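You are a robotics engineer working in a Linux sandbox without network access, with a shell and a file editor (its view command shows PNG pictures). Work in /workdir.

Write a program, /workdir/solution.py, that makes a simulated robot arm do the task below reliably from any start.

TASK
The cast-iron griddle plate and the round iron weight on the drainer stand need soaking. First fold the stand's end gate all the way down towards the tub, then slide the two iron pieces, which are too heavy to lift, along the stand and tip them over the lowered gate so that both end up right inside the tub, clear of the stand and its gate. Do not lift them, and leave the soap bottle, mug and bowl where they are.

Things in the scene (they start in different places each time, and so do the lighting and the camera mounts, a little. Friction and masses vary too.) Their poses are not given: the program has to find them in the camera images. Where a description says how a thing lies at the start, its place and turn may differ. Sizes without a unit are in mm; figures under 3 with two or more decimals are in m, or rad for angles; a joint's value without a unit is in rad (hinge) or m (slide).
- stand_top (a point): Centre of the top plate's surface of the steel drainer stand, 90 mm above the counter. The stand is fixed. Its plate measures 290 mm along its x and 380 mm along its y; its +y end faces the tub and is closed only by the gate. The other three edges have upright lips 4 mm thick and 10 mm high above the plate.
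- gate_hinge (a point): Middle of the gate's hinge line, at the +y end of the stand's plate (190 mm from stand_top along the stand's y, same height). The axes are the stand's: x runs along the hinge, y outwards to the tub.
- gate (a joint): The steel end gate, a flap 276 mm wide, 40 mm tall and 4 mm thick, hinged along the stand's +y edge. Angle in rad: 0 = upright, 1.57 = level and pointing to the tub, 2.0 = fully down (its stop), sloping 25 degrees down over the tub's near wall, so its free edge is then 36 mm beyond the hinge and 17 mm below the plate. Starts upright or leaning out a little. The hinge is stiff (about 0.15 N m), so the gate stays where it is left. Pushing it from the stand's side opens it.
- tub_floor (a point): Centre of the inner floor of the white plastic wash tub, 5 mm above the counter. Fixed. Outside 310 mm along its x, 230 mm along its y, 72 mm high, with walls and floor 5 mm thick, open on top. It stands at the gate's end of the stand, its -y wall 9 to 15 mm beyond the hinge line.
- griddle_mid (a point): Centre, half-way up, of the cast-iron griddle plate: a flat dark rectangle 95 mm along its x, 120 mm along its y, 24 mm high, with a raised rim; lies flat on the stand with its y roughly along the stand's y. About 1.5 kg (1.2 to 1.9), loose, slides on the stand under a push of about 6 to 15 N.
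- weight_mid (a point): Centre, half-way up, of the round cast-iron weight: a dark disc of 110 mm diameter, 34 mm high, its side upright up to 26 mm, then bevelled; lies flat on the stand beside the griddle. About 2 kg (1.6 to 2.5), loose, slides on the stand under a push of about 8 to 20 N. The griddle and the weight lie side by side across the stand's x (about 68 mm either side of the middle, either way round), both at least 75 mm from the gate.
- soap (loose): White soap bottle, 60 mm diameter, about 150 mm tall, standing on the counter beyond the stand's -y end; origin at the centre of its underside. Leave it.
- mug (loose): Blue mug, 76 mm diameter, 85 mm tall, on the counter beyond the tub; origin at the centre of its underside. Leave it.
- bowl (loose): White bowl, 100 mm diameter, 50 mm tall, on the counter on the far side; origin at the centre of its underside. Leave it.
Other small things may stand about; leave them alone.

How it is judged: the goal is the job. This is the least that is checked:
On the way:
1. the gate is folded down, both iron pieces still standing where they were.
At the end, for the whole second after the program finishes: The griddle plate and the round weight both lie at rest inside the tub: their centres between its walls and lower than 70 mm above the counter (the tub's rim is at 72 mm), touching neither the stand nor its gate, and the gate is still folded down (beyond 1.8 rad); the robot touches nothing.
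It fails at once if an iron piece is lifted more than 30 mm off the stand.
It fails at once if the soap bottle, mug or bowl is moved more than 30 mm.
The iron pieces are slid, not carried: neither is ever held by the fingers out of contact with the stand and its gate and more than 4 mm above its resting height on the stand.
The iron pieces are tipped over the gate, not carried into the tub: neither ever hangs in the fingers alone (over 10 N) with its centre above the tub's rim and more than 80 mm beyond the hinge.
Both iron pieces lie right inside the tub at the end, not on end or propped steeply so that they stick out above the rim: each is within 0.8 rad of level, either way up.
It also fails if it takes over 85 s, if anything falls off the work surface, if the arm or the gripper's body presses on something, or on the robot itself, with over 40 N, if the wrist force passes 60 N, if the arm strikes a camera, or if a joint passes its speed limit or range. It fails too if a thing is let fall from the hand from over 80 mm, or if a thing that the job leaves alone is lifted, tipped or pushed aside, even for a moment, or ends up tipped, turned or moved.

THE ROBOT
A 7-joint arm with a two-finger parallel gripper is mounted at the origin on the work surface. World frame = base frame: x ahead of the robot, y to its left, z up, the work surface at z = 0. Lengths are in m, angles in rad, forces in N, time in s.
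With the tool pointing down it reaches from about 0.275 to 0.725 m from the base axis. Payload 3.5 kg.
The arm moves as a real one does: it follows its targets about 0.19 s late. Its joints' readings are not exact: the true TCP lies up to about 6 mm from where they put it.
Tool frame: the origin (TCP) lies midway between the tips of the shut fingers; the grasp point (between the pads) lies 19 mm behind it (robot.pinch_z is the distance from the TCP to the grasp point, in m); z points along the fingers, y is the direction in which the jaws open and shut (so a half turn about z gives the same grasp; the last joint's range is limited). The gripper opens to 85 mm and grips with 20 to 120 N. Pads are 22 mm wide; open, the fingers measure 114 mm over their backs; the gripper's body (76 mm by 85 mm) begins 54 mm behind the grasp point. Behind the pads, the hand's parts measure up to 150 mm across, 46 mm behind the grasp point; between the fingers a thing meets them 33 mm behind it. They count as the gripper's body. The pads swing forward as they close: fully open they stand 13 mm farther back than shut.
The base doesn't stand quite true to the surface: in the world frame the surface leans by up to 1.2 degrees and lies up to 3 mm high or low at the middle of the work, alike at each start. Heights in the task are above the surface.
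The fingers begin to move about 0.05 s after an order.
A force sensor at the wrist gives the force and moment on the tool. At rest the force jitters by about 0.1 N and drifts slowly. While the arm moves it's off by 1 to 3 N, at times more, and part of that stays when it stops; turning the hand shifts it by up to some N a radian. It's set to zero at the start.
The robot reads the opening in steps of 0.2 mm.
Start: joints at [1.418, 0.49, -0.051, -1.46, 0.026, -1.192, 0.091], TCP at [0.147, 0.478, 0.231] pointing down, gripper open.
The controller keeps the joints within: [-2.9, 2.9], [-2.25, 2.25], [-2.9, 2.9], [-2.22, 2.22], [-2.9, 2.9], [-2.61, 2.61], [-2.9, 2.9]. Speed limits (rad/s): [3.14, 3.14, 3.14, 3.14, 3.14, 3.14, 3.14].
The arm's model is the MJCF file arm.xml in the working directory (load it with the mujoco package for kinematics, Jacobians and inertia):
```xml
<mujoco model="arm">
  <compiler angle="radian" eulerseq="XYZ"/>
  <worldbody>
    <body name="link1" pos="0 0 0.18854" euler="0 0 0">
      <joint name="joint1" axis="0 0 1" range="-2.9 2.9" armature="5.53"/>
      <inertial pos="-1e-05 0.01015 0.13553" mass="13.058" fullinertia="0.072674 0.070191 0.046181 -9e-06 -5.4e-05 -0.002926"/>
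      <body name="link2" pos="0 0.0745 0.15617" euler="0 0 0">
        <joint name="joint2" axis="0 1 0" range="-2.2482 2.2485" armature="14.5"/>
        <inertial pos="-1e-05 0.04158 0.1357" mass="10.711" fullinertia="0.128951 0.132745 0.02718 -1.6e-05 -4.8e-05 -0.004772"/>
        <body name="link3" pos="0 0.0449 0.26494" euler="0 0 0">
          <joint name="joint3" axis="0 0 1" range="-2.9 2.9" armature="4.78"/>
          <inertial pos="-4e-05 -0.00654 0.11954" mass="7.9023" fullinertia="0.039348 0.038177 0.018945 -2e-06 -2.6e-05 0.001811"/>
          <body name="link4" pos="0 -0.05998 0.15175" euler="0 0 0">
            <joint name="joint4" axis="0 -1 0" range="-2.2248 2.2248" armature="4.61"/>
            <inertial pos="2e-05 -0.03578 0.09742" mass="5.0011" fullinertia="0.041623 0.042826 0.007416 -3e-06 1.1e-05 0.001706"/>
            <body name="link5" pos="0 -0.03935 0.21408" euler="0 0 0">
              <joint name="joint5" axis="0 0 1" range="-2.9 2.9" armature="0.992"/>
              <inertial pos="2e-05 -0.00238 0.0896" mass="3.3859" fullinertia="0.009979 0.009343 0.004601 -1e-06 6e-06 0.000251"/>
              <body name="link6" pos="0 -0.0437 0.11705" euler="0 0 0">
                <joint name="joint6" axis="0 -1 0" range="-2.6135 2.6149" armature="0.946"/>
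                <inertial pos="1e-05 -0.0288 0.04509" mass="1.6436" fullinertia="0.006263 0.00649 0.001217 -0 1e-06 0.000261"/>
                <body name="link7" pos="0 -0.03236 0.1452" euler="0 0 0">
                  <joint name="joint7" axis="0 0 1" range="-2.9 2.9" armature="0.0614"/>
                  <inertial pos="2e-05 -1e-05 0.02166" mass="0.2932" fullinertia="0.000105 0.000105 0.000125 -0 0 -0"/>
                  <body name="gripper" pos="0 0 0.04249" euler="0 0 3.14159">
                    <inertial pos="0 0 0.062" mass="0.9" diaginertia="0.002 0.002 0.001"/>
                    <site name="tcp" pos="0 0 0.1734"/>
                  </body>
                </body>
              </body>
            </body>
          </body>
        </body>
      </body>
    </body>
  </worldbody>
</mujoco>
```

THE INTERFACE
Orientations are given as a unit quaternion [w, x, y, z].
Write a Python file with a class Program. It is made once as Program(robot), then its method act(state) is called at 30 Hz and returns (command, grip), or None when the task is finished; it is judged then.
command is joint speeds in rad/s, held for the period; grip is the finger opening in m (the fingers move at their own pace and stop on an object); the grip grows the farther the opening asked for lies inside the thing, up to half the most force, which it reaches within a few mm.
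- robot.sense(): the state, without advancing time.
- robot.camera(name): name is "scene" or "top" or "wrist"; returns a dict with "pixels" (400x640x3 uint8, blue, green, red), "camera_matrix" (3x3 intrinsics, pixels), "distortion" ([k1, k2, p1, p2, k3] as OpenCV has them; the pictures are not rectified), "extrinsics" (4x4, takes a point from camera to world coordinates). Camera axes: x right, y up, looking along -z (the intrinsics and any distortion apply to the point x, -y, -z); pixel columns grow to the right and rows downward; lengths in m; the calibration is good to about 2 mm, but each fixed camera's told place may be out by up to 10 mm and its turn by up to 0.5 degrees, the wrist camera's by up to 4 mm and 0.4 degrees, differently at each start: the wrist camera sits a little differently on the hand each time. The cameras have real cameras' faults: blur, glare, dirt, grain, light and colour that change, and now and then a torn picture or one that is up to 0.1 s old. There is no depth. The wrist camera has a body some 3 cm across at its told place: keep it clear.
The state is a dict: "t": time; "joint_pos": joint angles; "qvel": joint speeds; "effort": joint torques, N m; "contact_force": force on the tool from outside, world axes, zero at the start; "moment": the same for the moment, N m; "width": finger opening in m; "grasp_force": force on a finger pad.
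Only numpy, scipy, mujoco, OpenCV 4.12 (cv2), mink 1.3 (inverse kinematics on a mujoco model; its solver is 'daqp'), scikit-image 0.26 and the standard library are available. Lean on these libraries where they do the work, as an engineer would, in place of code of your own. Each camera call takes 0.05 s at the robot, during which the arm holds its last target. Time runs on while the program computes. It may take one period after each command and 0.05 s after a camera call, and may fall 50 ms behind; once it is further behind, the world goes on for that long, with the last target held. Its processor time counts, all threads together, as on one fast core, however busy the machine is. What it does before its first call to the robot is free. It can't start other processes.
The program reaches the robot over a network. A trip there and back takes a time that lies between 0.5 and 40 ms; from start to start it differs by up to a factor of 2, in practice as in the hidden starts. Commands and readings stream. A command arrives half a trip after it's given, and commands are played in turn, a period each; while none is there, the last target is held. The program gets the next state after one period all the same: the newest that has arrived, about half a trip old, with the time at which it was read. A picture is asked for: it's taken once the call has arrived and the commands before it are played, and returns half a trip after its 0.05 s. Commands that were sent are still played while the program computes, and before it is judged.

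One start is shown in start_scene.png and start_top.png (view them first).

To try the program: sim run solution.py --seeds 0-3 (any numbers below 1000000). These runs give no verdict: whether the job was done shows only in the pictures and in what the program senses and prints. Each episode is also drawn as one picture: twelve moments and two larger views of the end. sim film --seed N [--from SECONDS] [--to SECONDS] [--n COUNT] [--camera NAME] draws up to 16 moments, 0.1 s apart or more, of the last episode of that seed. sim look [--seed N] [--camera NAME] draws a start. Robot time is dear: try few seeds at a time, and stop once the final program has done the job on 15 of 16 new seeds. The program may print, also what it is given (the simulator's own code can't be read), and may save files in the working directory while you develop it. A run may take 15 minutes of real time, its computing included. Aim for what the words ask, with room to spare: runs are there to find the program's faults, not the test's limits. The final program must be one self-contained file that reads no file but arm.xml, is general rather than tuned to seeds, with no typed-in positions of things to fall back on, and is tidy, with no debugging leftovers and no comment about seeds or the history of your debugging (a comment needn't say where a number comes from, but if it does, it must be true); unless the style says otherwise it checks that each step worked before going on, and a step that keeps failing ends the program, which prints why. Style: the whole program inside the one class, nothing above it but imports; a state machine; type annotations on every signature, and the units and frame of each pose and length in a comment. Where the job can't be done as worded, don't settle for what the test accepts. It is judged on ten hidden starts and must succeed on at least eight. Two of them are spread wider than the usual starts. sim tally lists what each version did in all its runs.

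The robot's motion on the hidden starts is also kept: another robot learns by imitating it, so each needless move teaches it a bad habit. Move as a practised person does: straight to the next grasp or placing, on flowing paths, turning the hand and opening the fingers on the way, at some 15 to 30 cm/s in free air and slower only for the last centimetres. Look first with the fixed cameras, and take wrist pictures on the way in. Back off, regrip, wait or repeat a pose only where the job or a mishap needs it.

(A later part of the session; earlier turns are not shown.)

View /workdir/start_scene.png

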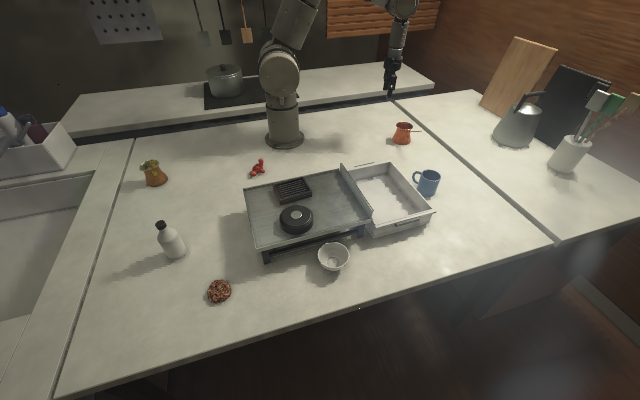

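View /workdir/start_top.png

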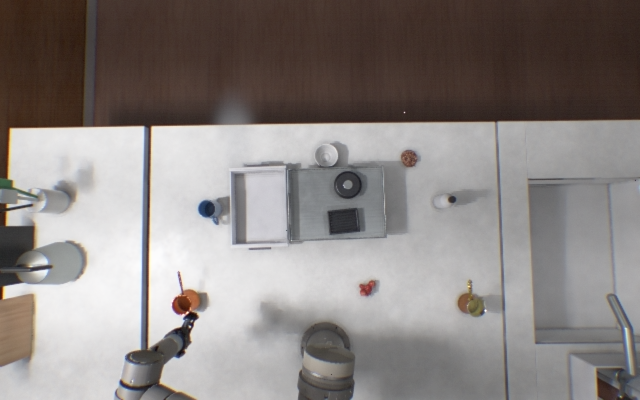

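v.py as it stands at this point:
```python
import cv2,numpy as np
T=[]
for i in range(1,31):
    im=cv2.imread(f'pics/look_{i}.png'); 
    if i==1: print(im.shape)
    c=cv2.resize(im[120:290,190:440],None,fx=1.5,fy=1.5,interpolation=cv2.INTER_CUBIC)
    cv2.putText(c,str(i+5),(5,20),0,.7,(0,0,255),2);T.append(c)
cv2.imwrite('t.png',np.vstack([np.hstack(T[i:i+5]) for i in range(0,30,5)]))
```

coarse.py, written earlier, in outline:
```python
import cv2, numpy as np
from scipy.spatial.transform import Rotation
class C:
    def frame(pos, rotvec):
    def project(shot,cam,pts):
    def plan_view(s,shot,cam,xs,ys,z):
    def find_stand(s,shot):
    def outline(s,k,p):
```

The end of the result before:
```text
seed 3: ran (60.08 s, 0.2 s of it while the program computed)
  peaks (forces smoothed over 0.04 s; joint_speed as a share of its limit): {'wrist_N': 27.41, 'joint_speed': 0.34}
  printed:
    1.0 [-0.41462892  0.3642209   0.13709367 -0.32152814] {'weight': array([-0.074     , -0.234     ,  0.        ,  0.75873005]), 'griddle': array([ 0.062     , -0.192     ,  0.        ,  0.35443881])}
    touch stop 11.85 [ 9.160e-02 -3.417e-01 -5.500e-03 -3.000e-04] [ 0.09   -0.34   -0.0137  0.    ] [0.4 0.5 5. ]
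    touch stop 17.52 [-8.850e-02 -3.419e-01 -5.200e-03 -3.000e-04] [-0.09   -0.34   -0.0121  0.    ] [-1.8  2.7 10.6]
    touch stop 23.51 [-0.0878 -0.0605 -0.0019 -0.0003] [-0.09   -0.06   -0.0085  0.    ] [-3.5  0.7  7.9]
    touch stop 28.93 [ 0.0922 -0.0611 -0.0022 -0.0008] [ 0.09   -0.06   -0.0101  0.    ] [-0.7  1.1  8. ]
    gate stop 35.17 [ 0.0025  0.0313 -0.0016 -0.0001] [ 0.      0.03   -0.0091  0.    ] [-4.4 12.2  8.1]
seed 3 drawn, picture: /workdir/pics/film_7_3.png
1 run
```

```bash
cd /workdir; cp data/x.pkl data/x3.pkl; cat > v.py <<'E'
import pickle,cv2,numpy as np
np.set_printoptions(suppress=True,linewidth=200,precision=1)
L,S,_=pickle.load(open('data/x.pkl','rb'))
W=[s for s in S if s['n']=='wrist'];print(len(W),np.linalg.inv(W[0]['T'])@W[0]['extrinsics']*1000)
I=[W[i]['pixels'] for i in (0,1,2,3,4,6,8,9,10,11,12,13,14,15,16)]
cv2.imwrite('w.png',np.vstack([np.hstack(I[i:i+3]) for i in range(0,15,3)]))
for n,(t,r) in enumerate(L):
    if 11.4<r[0]<12.2 or 34.8<r[0]<35.5 or (n%8==0 and (r[0]<4 or r[0]>31)):print(t,round(r[0],2),r[1:4]*1e3,r[5:8]*1e3,r[9:12],(r[14:]*1e3 if r[0]<4 else ''))
E
python v.py; python -c "import matplotlib"
```

View /workdir/w.png

View /workdir/pics/film_7_3.png

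```text
17 [[  -0.1  964.6  263.8   66.2]
 [1000.     0.1    0.   -14.9]
 [   0.   263.8 -964.6 -142.3]
 [   0.     0.     0.  1000. ]]
fly 0.0 [-414.4  364.1  137.1] [-414.6  364.2  137.1] [0. 0. 0.] [ -7.7   2.4 -12.4  -3.1  12.9   2.2]
fly 0.57 [-399.7  352.9  137.9] [-411.9  363.6  139.5] [-0.6 -0.2  0.4] [-14.2  13.5 -25.6  -6.9   8.7 -33.8]
fly 0.84 [-365.3  326.8  139.8] [-392.5  349.   142.2] [-0.4  0.9 -0.8] [-16.6  10.3 -32.2  -4.1   8.2 -86.7]
fly 1.11 [-316.3  289.7  142.5] [-355.3  320.9  144.4] [ 0.5  0.  -0.7] [ -11.8    7.7  -23.2   -2.2    3.3 -132.5]
fly 1.38 [-258.   245.5  145.7] [-304.5  282.7  147.4] [-0.3 -0.2  0.5] [   4.9    6.     3.4   -1.    -7.6 -164.3]
fly 1.64 [-195.5  198.2  149.2] [-246.2  236.8  150.7] [-0.7 -0.1  0.1] [  30.8    4.9   44.1   -0.3  -22.4 -176.3]
fly 1.91 [-134.   151.5  152.6] [-183.9  189.6  154.7] [ 0.1 -0.7 -0.9] [  53.9    4.1   80.3    0.1  -36.4 -166.9]
fly 2.17 [-78.6 109.5 155.7] [-123.6  143.4  157.9] [-0.4  0.4 -1. ] [  67.5    3.5  105.5    0.3  -47.2 -140.8]
fly 2.44 [-34.4  76.1 158.1] [-70.3 102.4 160.8] [-0.2 -1.   0.1] [  68.     3.   109.6    0.5  -50.1 -104.4]
fly 2.71 [ -6.8  55.2 159.6] [-29.   70.5 162.8] [ 0.3 -0.3 -0.6] [ 51.8   2.5  83.1   0.6 -39.1 -62. ]
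fly 2.98 [  0.  50. 160.] [ -4.9  51.9 163.9] [ 0.3 -0.7 -0.8] [ 19.5   2.2  24.1   0.8 -11.7 -15.5]
fly 3.24 [  0.  50. 160.] [  0.2  49.6 165. ] [-0.  -0.5 -0.4] [ 9.4  1.8  2.6  0.8 -1.2 -1. ]
fly 3.58 [  0.   42.6 156.3] [  0.8  49.1 165. ] [-0.3 -0.3 -0.3] [  4.6   1.9 -17.5   1.   14.1 -11.7]
fly 3.84 [  0.  -11.4 129.3] [  1.5  31.9 154.7] [-0.2  0.7 -0.2] [ -4.6   1.  -86.6   0.9  74.8 -69.4]
touch 11.42 [  90.  -340.    -8.9] [  91.6 -341.7   -0.3] [-0.1 -0.3 -0.3] 
touch 11.45 [  90.  -340.    -9.3] [  91.6 -341.7   -0.8] [-0.4  0.2 -0.4] 
touch 11.48 [  90.  -340.    -9.7] [  91.6 -341.7   -1.1] [-0.7 -0.1 -0.7] 
touch 11.52 [  90.  -340.   -10.1] [  91.6 -341.7   -1.5] [-0.1  0.  -0.7] 
touch 11.55 [  90.  -340.   -10.5] [  91.6 -341.7   -1.9] [-0.2 -0.2 -0.4] 
touch 11.58 [  90.  -340.   -10.9] [  91.6 -341.7   -2.3] [-0.4  0.  -0.2] 
touch 11.62 [  90.  -340.   -11.3] [  91.6 -341.7   -2.7] [-0.1 -0.2 -0.2] 
touch 11.65 [  90.  -340.   -11.7] [  91.7 -341.7   -3.1] [-0.1 -0.1 -0.3] 
touch 11.68 [  90.  -340.   -12.1] [  91.6 -341.7   -3.5] [-0.2 -0.1 -0.5] 
touch 11.72 [  90.  -340.   -12.5] [  91.6 -341.7   -3.9] [-0.3  0.1 -0.5] 
touch 11.75 [  90.  -340.   -12.9] [  91.6 -341.7   -4.3] [-0.2 -0.2 -0.6] 
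touch 11.78 [  90.  -340.   -13.3] [  91.7 -341.7   -4.7] [-0.5 -0.3 -0.4] 
touch 11.82 [  90.  -340.   -13.7] [  91.7 -341.7   -5.1] [-0.3 -0.3 -0.7] 
touch 11.85 [  90.  -340.   -13.3] [  91.6 -341.7   -5.5] [-0.1  0.5  4.9] 
touch 11.88 [  90.  -340.   -12.1] [  91.7 -341.7   -5.5] [-1.5  1.   2.9] 
touch 11.92 [  90.  -340.   -10.2] [  91.7 -341.7   -5.5] [-2.4  2.   9.3] 
touch 11.95 [  90.  -340.    -7.8] [  91.7 -341.7   -5.5] [-3.   2.1  8.7] 
touch 11.98 [  90.  -340.    -4.7] [  91.7 -341.7   -5.5] [-3.2  2.8 11.2] 
touch 12.02 [  90.  -340.    -1.2] [  91.7 -341.7   -5.5] [-3.4  2.7 10.5] 
touch 12.05 [  90.  -340.     2.6] [  91.7 -341.7   -5.5] [-3.1  2.5 10.7] 
touch 12.08 [  90.  -340.     6.9] [  91.7 -341.7   -5.5] [0.  0.8 7.6] 
touch 12.12 [  90.  -340.    11.3] [  91.3 -341.6   -5.4] [ 3.  -0.9  0.6] 
touch 12.15 [  90. -340.   16.] [  89.9 -341.1   -5.2] [-0.8 -0.2 -1.7] 
touch 12.18 [  90.  -340.    20.8] [  89.1 -340.9   -3.7] [-0.3 -0.3 -1.7] 
gate 31.2 [  0.  -37.1  21.8] [  2.3 -41.3  27.6] [ 0.3  0.  -0. ] 
gate 31.47 [  0.  -29.2  21.1] [  1.3 -36.9  26.3] [ 0.1  0.  -0.5] 
gate 31.73 [  0.  -21.4  20.5] [  1.9 -29.1  25.8] [ 0.  -0.5 -0.2] 
gate 32.0 [  0.  -13.5  19.9] [  2.1 -20.9  25.2] [ 0.2  0.1 -0.3] 
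gate 32.27 [ 0.  -5.7 19.3] [  2.1 -13.1  24.6] [ 0.  -0.2 -0.4] 
gate 32.53 [ 0.   2.2 18.6] [ 2.1 -5.2 24.1] [-0.5 -0.5 -0.3] 
gate 32.8 [ 0. 10. 18.] [ 2.1  2.6 23.4] [-0.2 -0.3 -0. ] 
gate 33.07 [ 0.  17.3 15.1] [ 2.   8.8 22.3] [ 1.4 -5.9 -0.6] 
gate 33.33 [ 0.  24.5 12.2] [ 1.7 15.5 19.5] [ 2.2 -8.  -1.3] 
gate 33.6 [ 0.  30.   9.2] [ 1.2 22.7 16.6] [ 0.3 -7.8 -0. ] 
gate 33.87 [ 0. 30.  6.] [ 1.2 27.3 13.7] [-1.4 -5.6  1.5] 
gate 34.13 [ 0.  30.   2.8] [ 1.8 28.7 11.1] [-4.4 -2.9  3.4] 
gate 34.4 [ 0.  30.  -0.3] [ 2.4 30.   7.8] [-4.2  0.4  4.8] 
gate 34.67 [ 0.  30.  -3.5] [ 2.4 30.8  4.5] [-3.9  2.2  5. ] 
gate 34.83 [ 0.  30.  -5.5] [ 2.6 31.   2.6] [-3.4  2.4  4.8] 
gate 34.87 [ 0.  30.  -5.9] [ 2.6 31.1  2.1] [-3.5  2.3  4.7] 
gate 34.9 [ 0.  30.  -6.3] [ 2.6 31.1  1.8] [-3.3  2.7  4.9] 
gate 34.93 [ 0.  30.  -6.7] [ 2.6 31.1  1.3] [-3.4  2.9  4.9] 
gate 34.97 [ 0.  30.  -7.1] [ 2.6 31.2  0.9] [-3.3  3.2  4.8] 
gate 35.0 [ 0.  30.  -7.5] [ 2.6 31.2  0.5] [-3.1  3.4  4.7] 
gate 35.03 [ 0.  30.  -7.9] [ 2.6 31.2  0. ] [-3.2  3.7  4.3] 
gate 35.07 [ 0.  30.  -8.3] [ 2.6 31.3 -0.5] [-3.1  4.   4.6] 
gate 35.1 [ 0.  30.  -8.7] [ 2.5 31.3 -0.9] [-2.8  4.1  4.9] 
gate 35.13 [ 0.  30.  -9.1] [ 2.5 31.3 -1.4] [-2.6  4.5  6. ] 
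gate 35.17 [ 0.  29.9 -8.8] [ 2.5 31.3 -1.6] [-3.4  4.4  8.4] 
gate 35.2 [ 0.  29.6 -7.9] [ 2.6 31.2 -1.8] [-3.6  4.6  9.2] 
gate 35.23 [ 0.  29.1 -6.4] [ 2.6 31.2 -2.1] [-4.   4.3  9.8] 
gate 35.27 [ 0.  28.4 -4.5] [ 2.6 31.2 -2.5] [-4.   4.4  9.6] 
gate 35.3 [ 0.  27.6 -2.1] [ 2.5 31.2 -2.7] [-3.6  4.3  9.6] 
gate 35.33 [ 0.  26.7  0.8] [ 2.6 31.2 -2.8] [-3.1  4.3  8.6] 
gate 35.37 [ 0.  25.6  4. ] [ 2.6 31.2 -2.7] [-2.6  3.9  6.7] 
gate 35.4 [ 0.  24.4  7.5] [ 2.5 31.2 -2.8] [-1.9  4.   6.4] 
gate 35.43 [ 0.  23.1 11.3] [ 2.4 31.  -2.6] [1.7 3.2 0.3] 
gate 35.47 [ 0.  21.8 15.4] [ 1.2 29.8 -2.1] [ 0.1  0.1 -1.1] 
gate 35.73 [ 0.   9.7 51.3] [ 1.7 19.4 26.5] [ 0.6 -0.5 -0.4] 
gate 36.0 [ 0.   0.9 77.3] [ 2.1  7.3 61.8] [0.7 0.4 0.3] 
gate 36.27 [ 0.  0. 80.] [ 2.  -0.1 82.6] [ 0.3 -0.1  0.1] 
griddle 36.53 [ 0.1 -0.4 80. ] [ 1.3 -0.8 84.2] [ 0.1  0.1 -0.4] 
griddle 36.98 [  6.4 -30.4  79. ] [ 2.4 -5.  84.9] [-0.   0.7 -0.2] 
griddle 37.24 [ 19.9 -93.5  76.8] [ 10.9 -42.5  85. ] [ 0.   1.7 -0.8] 
griddle 37.51 [  36.1 -170.2   74.2] [  24.7 -108.6   82.6] [ 0.6 -0.   0.5] 
griddle 37.78 [  51.1 -240.8   71.8] [  40.4 -185.    79.9] [0.2 0.2 0.6] 
griddle 38.04 [  60.6 -285.5   70.2] [  53.9 -252.1   77.2] [ 0.6 -0.3  0.4] 
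griddle 38.31 [  62. -292.   70.] [  61.1 -290.2   75.2] [ 0.  -0.4 -0.3] 
griddle 38.58 [  62. -292.   70.] [  62.9 -292.9   76. ] [ 0.2 -0.3 -0.1] 
griddle 38.9 [  62.  -292.    52.9] [  63.8 -293.4   74.8] [-0.4  0.   0.5] 
griddle 39.17 [  62.  -292.    23.4] [  63.3 -293.6   52.4] [-0.1 -1.   0.3] 
griddle 39.43 [  62. -292.   13.] [  63.1 -293.4   25.6] [ 0.2 -1.  -0.4] 
griddle 39.7 [  62.  -290.3   13. ] [  63.7 -294.    19.6] [-0.1 -0.2  0.4] 
griddle 40.02 [  62. -277.   13.] [  62.4 -290.8   16.9] [-0.5 -0.4 -0.5] 
griddle 40.29 [  62.  -263.8   13. ] [  63.5 -276.6   18.3] [ 0.2  0.1 -0.3] 
griddle 40.56 [  62.  -250.5   13. ] [  63.5 -263.3   18.5] [-0.5 -0.5 -0. ] 
griddle 40.83 [  62.  -237.2   13. ] [  63.6 -250.    18.6] [ 0.3 -0.1  0.1] 
griddle 41.09 [  62.  -223.9   13. ] [  63.6 -236.7   18.5] [-0.4  0.2 -0.2] 
griddle 41.36 [  62.  -210.6   13. ] [  63.7 -223.4   18.6] [ 0.6 -0.7 -0.2] 
griddle 41.62 [  62.  -197.3   13. ] [  63.7 -209.9   18.5] [-0.3 -0.2  0. ] 
griddle 41.89 [  62. -184.   13.] [  63.7 -196.6   18.5] [-0.2 -0.7  0.3] 
griddle 42.16 [  62.  -170.7   13. ] [  63.8 -183.2   18.5] [ 0.   0.1 -0.1] 
griddle 42.42 [  62.  -157.4   13. ] [  63.8 -170.    18.4] [ 0.1  0.3 -0.3] 
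griddle 42.69 [  62.  -144.1   13. ] [  63.8 -156.6   18.4] [-0.6  0.   0.3] 
griddle 42.96 [  62.  -130.8   13. ] [  63.8 -143.3   18.4] [ 0.3  0.3 -0.3] 
griddle 43.22 [  62.  -117.5   13. ] [  63.8 -130.    18.4] [ 0.3 -0.4  0.4] 
griddle 43.49 [  62.  -104.2   13. ] [  63.9 -116.4   18.3] [-0.2 -0.4 -0.1] 
griddle 43.76 [ 62.  -90.9  13. ] [  63.9 -103.    18.4] [-0.3  0.   0.1] 
griddle 44.02 [ 62.  -77.6  13. ] [ 63.6 -89.8  18.3] [ 0.2 -0.2 -0.1] 
griddle 44.29 [ 62.  -66.4  17.3] [ 64.4 -76.3  19.5] [ 0.4 -0.   0. ] 
griddle 44.56 [ 62.  -57.3  25.9] [ 63.2 -66.   22.5] [-0.2  0.  -0.9] 
griddle 44.82 [ 62. -45.  28.] [ 64.1 -56.5  32.1] [ 0.2 -0.6  0. ] 
griddle 45.09 [ 62.  -31.7  28. ] [ 64.2 -43.5  34.4] [-0.  -0.5 -0.1] 
griddle 45.36 [ 62.  -18.3  28. ] [ 64.  -30.2  33.7] [ 0.4  0.1 -0.2] 
griddle 45.62 [ 62. -15.  28.] [ 63.9 -17.5  33.4] [ 0.   0.5 -0.3] 
griddle 45.89 [ 62. -15.  28.] [ 64.  -16.4  33.4] [ 0.   0.2 -0.1] 
griddle 46.22 [ 62.  -15.6  35.1] [ 64.  -16.1  33.4] [ 0.  -0.2 -0.3] 
griddle 46.49 [ 62.  -18.5  71. ] [ 62.6 -16.4  45.3] [ 0.2  0.2 -0.5] 
griddle 46.76 [ 62. -20.  90.] [ 64.2 -19.5  82.3] [0.  0.  0.8] 
griddle 47.02 [ 62. -20.  90.] [ 63.3 -21.1  94.1] [ 0.  -0.1 -0.1] 
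weight 47.46 [ 52.7 -40.8  88.6] [ 63.1 -22.7  96. ] [0.3 0.8 0.2] 
weight 47.72 [ 29.1 -93.2  85.2] [ 50.5 -50.8  93.7] [ 0.4  0.6 -0.4] 
weight 47.99 [  -1.9 -162.4   80.6] [  26.1 -106.6   90.6] [ 0.1 -0.  -1.4] 
weight 48.26 [ -33.8 -233.5   75.9] [  -5.1 -176.7   86.3] [-0.3  0.3  0.5] 
weight 48.52 [ -59.9 -291.5   72.1] [ -36.5 -246.2   81.8] [ 0.1  0.5 -0.6] 
weight 48.79 [ -73.4 -321.6   70.1] [ -61.2 -300.    78.2] [-0.2  0.3 -0.5] 
weight 49.06 [ -74. -323.   70.] [ -71.8 -323.    76.2] [ 0.  -0.2 -0.4] 
weight 49.38 [ -74.  -323.    68.7] [ -72.8 -324.3   75.2] [ 0.3 -0.1  0.4] 
weight 49.65 [ -74.  -323.    45.4] [ -72.5 -324.9   69.9] [ 0.3 -0.2  0.9] 
weight 49.92 [ -74. -323.   18.] [ -73.2 -324.8   43.8] [-0.3 -0.7 -0.2] 
weight 50.18 [ -74. -323.   13.] [ -73.4 -324.7   20.9] [ 0.2  0.2 -0.7] 
weight 50.52 [ -74. -318.   13.] [ -72.5 -325.    18.1] [ 0.1 -0.2 -0.2] 
weight 50.78 [ -74.  -304.7   13. ] [ -73.7 -317.6   16. ] [ 0.  -0.2 -0.3] 
weight 51.05 [ -74.  -291.4   13. ] [ -72.6 -304.1   17.4] [ 0.3 -0.1  0. ] 
weight 51.32 [ -74.  -278.1   13. ] [ -72.5 -290.7   17.5] [ 0.1 -0.  -0.3] 
weight 51.58 [ -74.  -264.7   13. ] [ -72.1 -278.1   17.7] [ 1.2 -2.2  0.5] 
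weight 51.85 [ -74.  -251.4   13. ] [ -72.5 -264.7   17.7] [-0.2 -4.1  2.6] 
weight 52.12 [ -74.  -238.1   13. ] [ -72.4 -251.4   17.7] [-0.4 -4.4  4.8] 
weight 52.38 [ -74.  -224.8   13. ] [ -72.1 -237.9   17.8] [-0.7 -5.   6.6] 
weight 52.65 [ -74.  -211.5   13. ] [ -72.  -224.6   17.9] [-0.  -5.   7.6] 
weight 52.92 [ -74.  -198.2   13. ] [ -71.8 -211.3   18. ] [-0.  -4.8  9.1] 
weight 53.18 [ -74.  -184.8   13. ] [ -71.7 -198.    18.1] [-0.4 -5.5  9.4] 
weight 53.45 [ -74.  -171.5   13. ] [ -71.5 -184.8   18.3] [ 0.2 -6.1 10.6] 
weight 53.72 [ -74.  -158.2   13. ] [ -71.4 -171.5   18.4] [-0.1 -6.4 11.8] 
weight 53.98 [ -74.  -144.9   13. ] [ -71.3 -158.2   18.5] [-0.  -6.6 12.9] 
weight 54.25 [ -74.  -131.6   13. ] [ -71.2 -144.9   18.6] [-0.3 -7.  14.1] 
weight 54.52 [ -74.  -118.3   13. ] [ -71.  -131.5   18.7] [-0.2 -7.  15.2] 
weight 54.78 [ -74.  -104.9   13. ] [ -70.9 -118.2   18.8] [ 0.2 -6.4 17. ] 
weight 55.05 [-74.  -91.6  13. ] [ -70.8 -104.9   18.9] [-0.  -7.5 18.2] 
weight 55.32 [-74.  -78.3  13. ] [-71.  -91.7  19. ] [-0.2 -8.4 20.3] 
weight 55.58 [-74. -65.  13.] [-71.3 -78.4  19.2] [-0.  -7.6 19.4] 
weight 55.85 [-74.  -54.3  18.4] [-71.6 -64.7  19.5] [ 0.6 -6.1 12.9] 
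weight 56.12 [-74.  -45.1  26.9] [-73.8 -53.3  22.9] [-0.  -2.4 -0.7] 
weight 56.38 [-74.  -32.3  28. ] [-72.2 -42.9  31.2] [ 0.1 -0.5  0.1] 
weight 56.65 [-74. -19.  28.] [-71.8 -29.9  33.2] [-0.4 -0.1  0. ] 
weight 56.92 [-74.   -5.7  28. ] [-72.2 -16.7  32.3] [ 0.1 -0.3 -0.2] 
weight 57.18 [-74.  -4.  28.] [-72.1  -5.3  32.2] [0.  0.3 0.1] 
weight 57.45 [-74.  -4.  28.] [-72.   -5.   32.3] [0.1 0.2 0. ] 
weight 57.78 [-74.   -6.5  37.7] [-72.1  -4.9  32.4] [0.4 0.1 0.2] 
weight 58.04 [-74.  -15.5  72.5] [-73.   -8.6  47.8] [ 0.4 -0.2 -1.8] 
weight 58.31 [-74. -20.  90.] [-71.8 -17.3  82.2] [ 0.4 -0.1  0.1] 
weight 58.58 [-74. -20.  90.] [-72.6 -20.9  93.2] [ 0.2 -0.3 -0.2] 
Traceback (most recent call last):
  File "<string>", line 1, in <module>
    import matplotlib
ModuleNotFoundError: No module named 'matplotlib'
```

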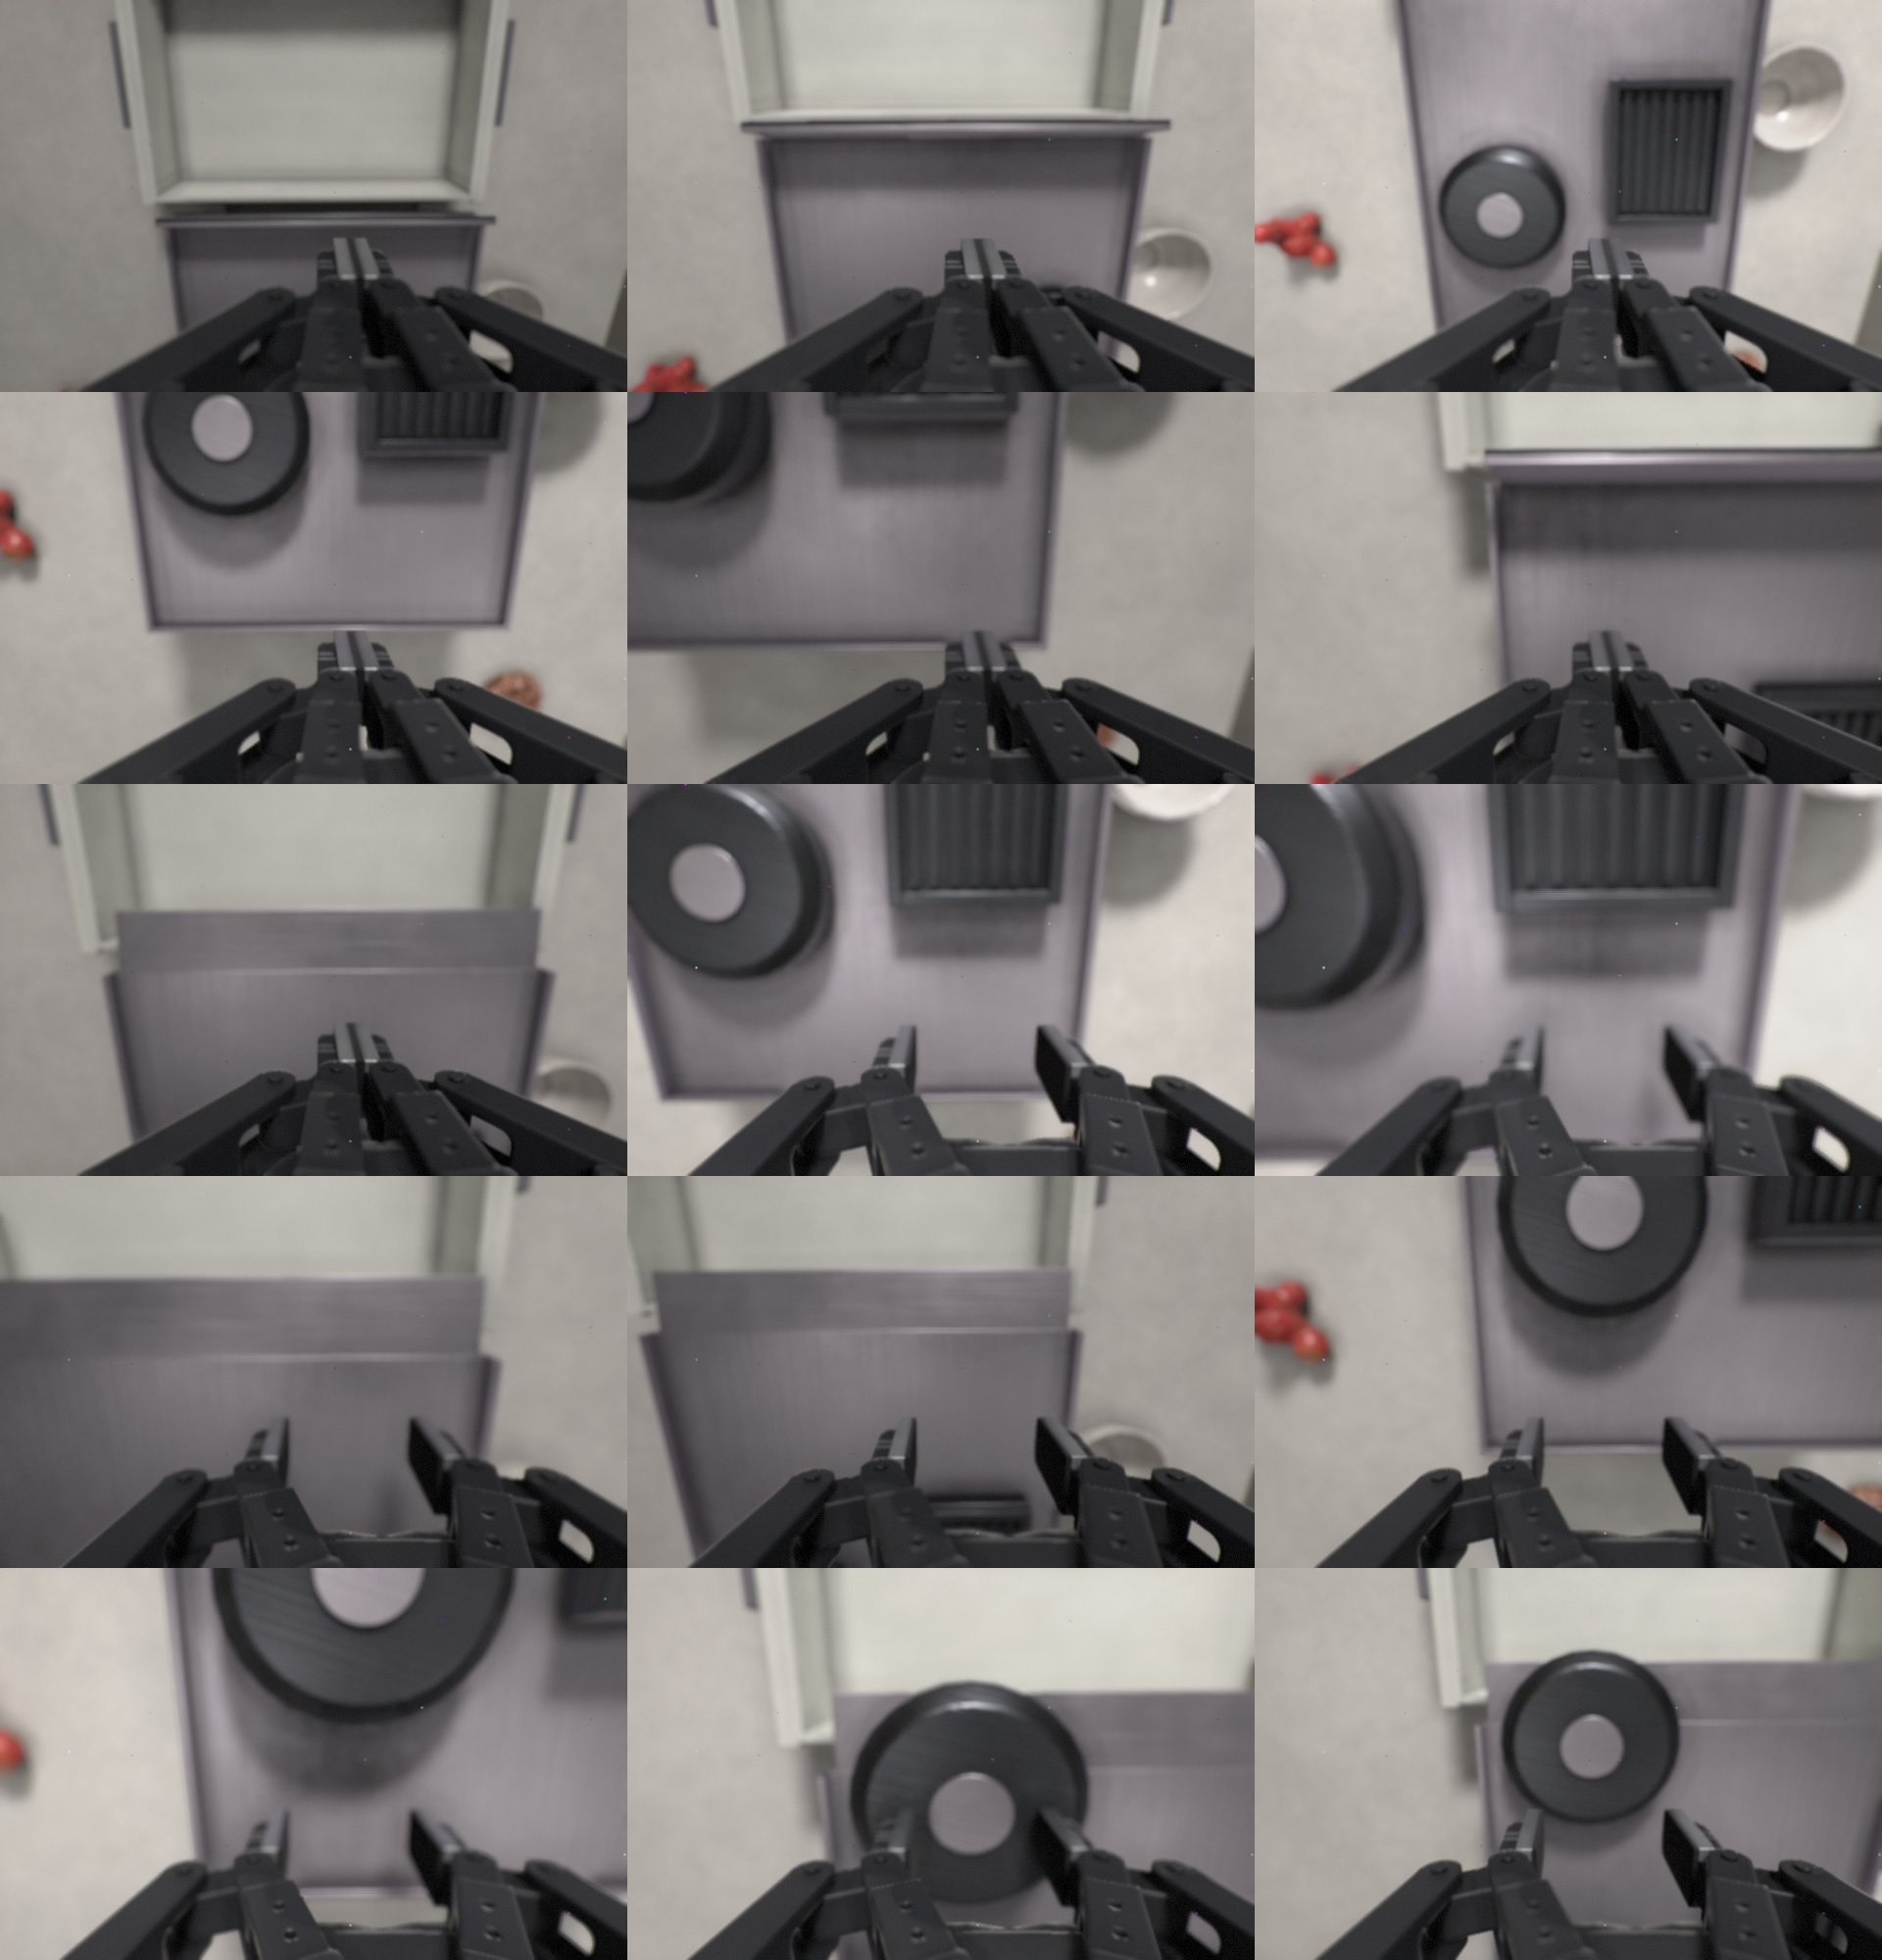

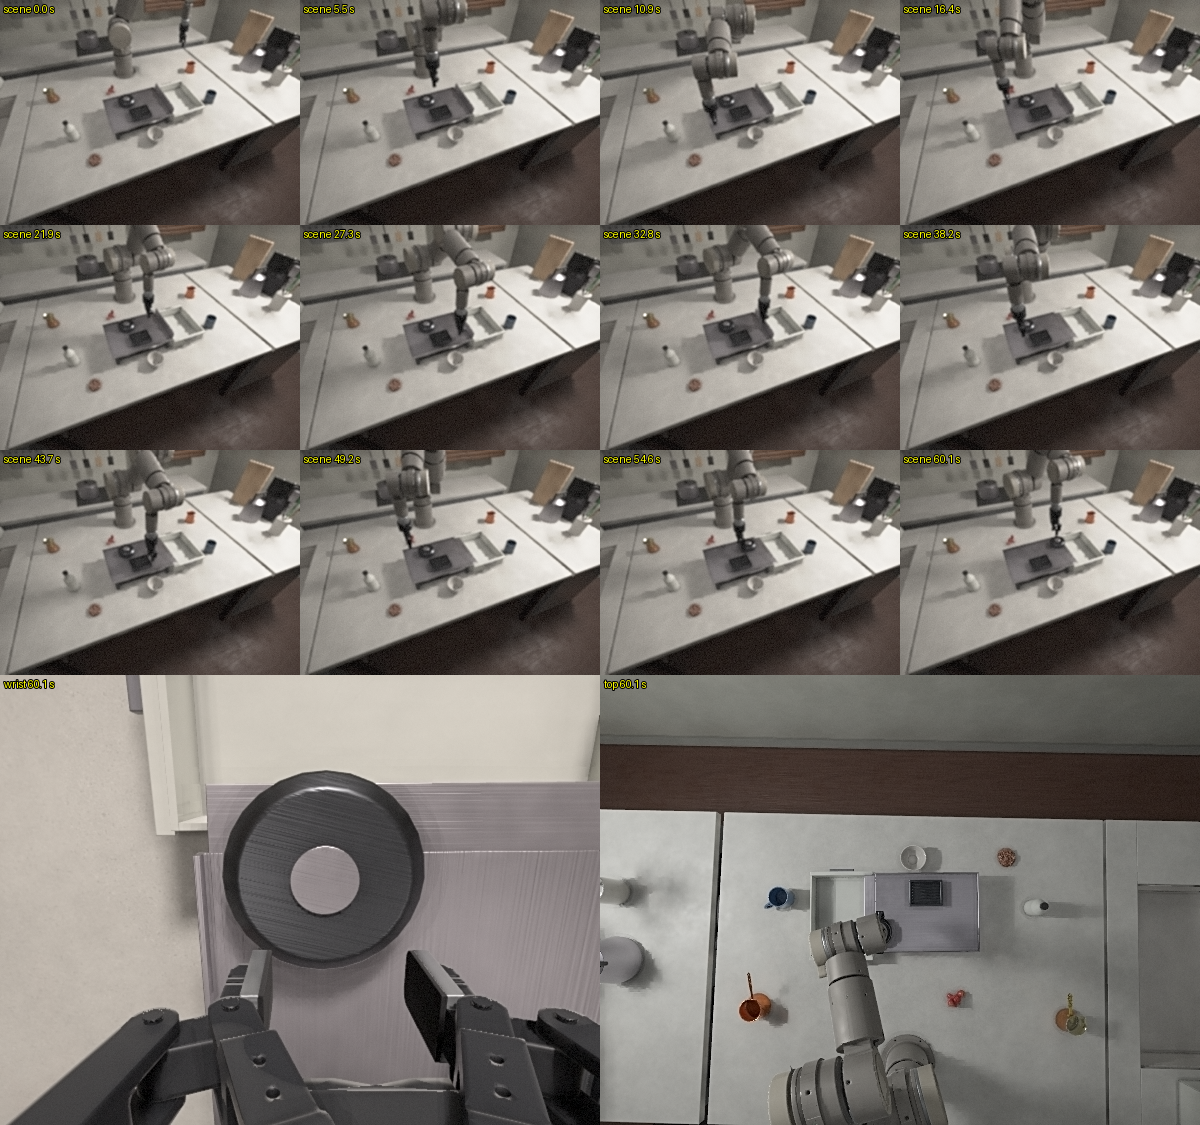

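```bash
cd /workdir; cat > v.py <<'E'
import pickle,cv2,numpy as np
from coarse import C
s=C();np.set_printoptions(suppress=True,linewidth=250,precision=1)
L,S,T=pickle.load(open('data/x3.pkl','rb'));W=[x for x in S if x['n']=='wrist'];I=[]
for sh,z,y0 in((W[0],-.018,.27),(W[0],.01,.2),(W[2],.01,-.02),(W[3],.01,-.12),(S[0],-.018,.27),(S[0],.01,-.12)):
    xs=np.arange(-.2,.2,.0005);ys=y0-np.arange(0,.3,.0005)
    im=s.plan_view(sh,np.linalg.inv(T)@sh['extrinsics'],xs,ys,z).astype(np.uint8)
    for i in range(0,800,20):cv2.line(im,(i,0),(i,14 if i%100==0 else 6),(0,0,255))
    for i in range(0,600,20):cv2.line(im,(0,i),(8,i),(0,0,255));cv2.putText(im,'%d'%round(ys[i]*1e3),(10,i+4),0,.35,(0,0,255))
    I.append(im)
cv2.imwrite('w.png',np.vstack([np.hstack(I[i:i+2]) for i in (0,2,4)]))
def prof(sh,z,xs,ys,ax):
    p=s.plan_view(sh,np.linalg.inv(T)@sh['extrinsics'],xs,ys,z).mean(2).mean(ax);g=np.gradient(p);u=ys if ax else xs
    print([(round(u[i]*1e3,1).item(),round(g[i].item(),1)) for i in range(1,len(g)-1) if abs(g[i])>1 and abs(g[i])>=abs(g[max(i-3,0):i+4]).max()])
A=lambda a,b:np.arange(a,b,.0005)
for w in (W,[S[0]]*4):
  prof(w[0],-.018,A(-.2,.2),A(.04,.08),0);prof(w[0],-.018,A(-.1,.1),A(-.02,.28),1);prof(w[2],.01,A(-.2,.2),A(-.11,-.08),0);prof(w[3],.01,A(-.2,.2),A(-.35,-.32),0);prof(w[3],.01,A(-.12,-.04),A(-.39,-.34),1)
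E
python v.py
```

View /workdir/w.png

```text
[(-178.0, 2.0), (-164.0, -3.0), (-143.5, -1.5), (-136.5, 2.1), (-129.0, 1.4), (108.5, -2.7), (115.5, 1.6), (136.0, 5.1), (151.0, -2.2)]
[(-2.0, 5.6), (3.0, -6.1), (10.5, -6.3), (21.0, 10.6), (41.0, -3.3), (46.0, 1.7), (53.5, 1.1), (164.0, -1.8), (170.5, -2.6)]
[(-154.5, -1.0), (-147.0, -6.6), (-144.5, -6.5), (-137.0, 4.5), (-124.5, 1.1), (122.0, -1.5), (130.5, -3.5), (136.5, 6.0), (141.0, 7.6), (199.0, 1.2)]
[(-144.5, -6.1), (-141.5, -6.4), (-135.0, 4.1), (-122.5, 1.2), (119.0, -1.1), (121.0, -1.1), (130.0, -4.4), (136.0, 6.8), (139.5, 6.0)]
[(-371.0, 1.5), (-366.0, -5.3), (-362.0, 4.7)]
[(-184.0, 6.0), (-182.0, 6.0), (-167.0, -2.3), (-151.0, 1.2), (112.0, -1.2), (121.5, -1.4), (132.5, 3.5), (150.5, -2.0)]
[(-1.0, 1.5), (4.0, -1.2), (11.0, 8.3), (17.0, -3.7), (19.5, 5.0), (158.0, -3.7), (223.5, 2.4), (238.5, 4.5), (244.5, -2.6)]
[(-151.5, -3.6), (-144.5, 2.3), (128.5, -1.9), (136.5, 3.9), (141.0, 3.2)]
[(-164.0, -1.0), (-154.5, -1.1), (-146.5, 3.3), (-140.5, 1.7), (130.5, -1.6), (139.5, 4.4)]
[(-381.0, 4.2), (-375.0, -2.5)]
```

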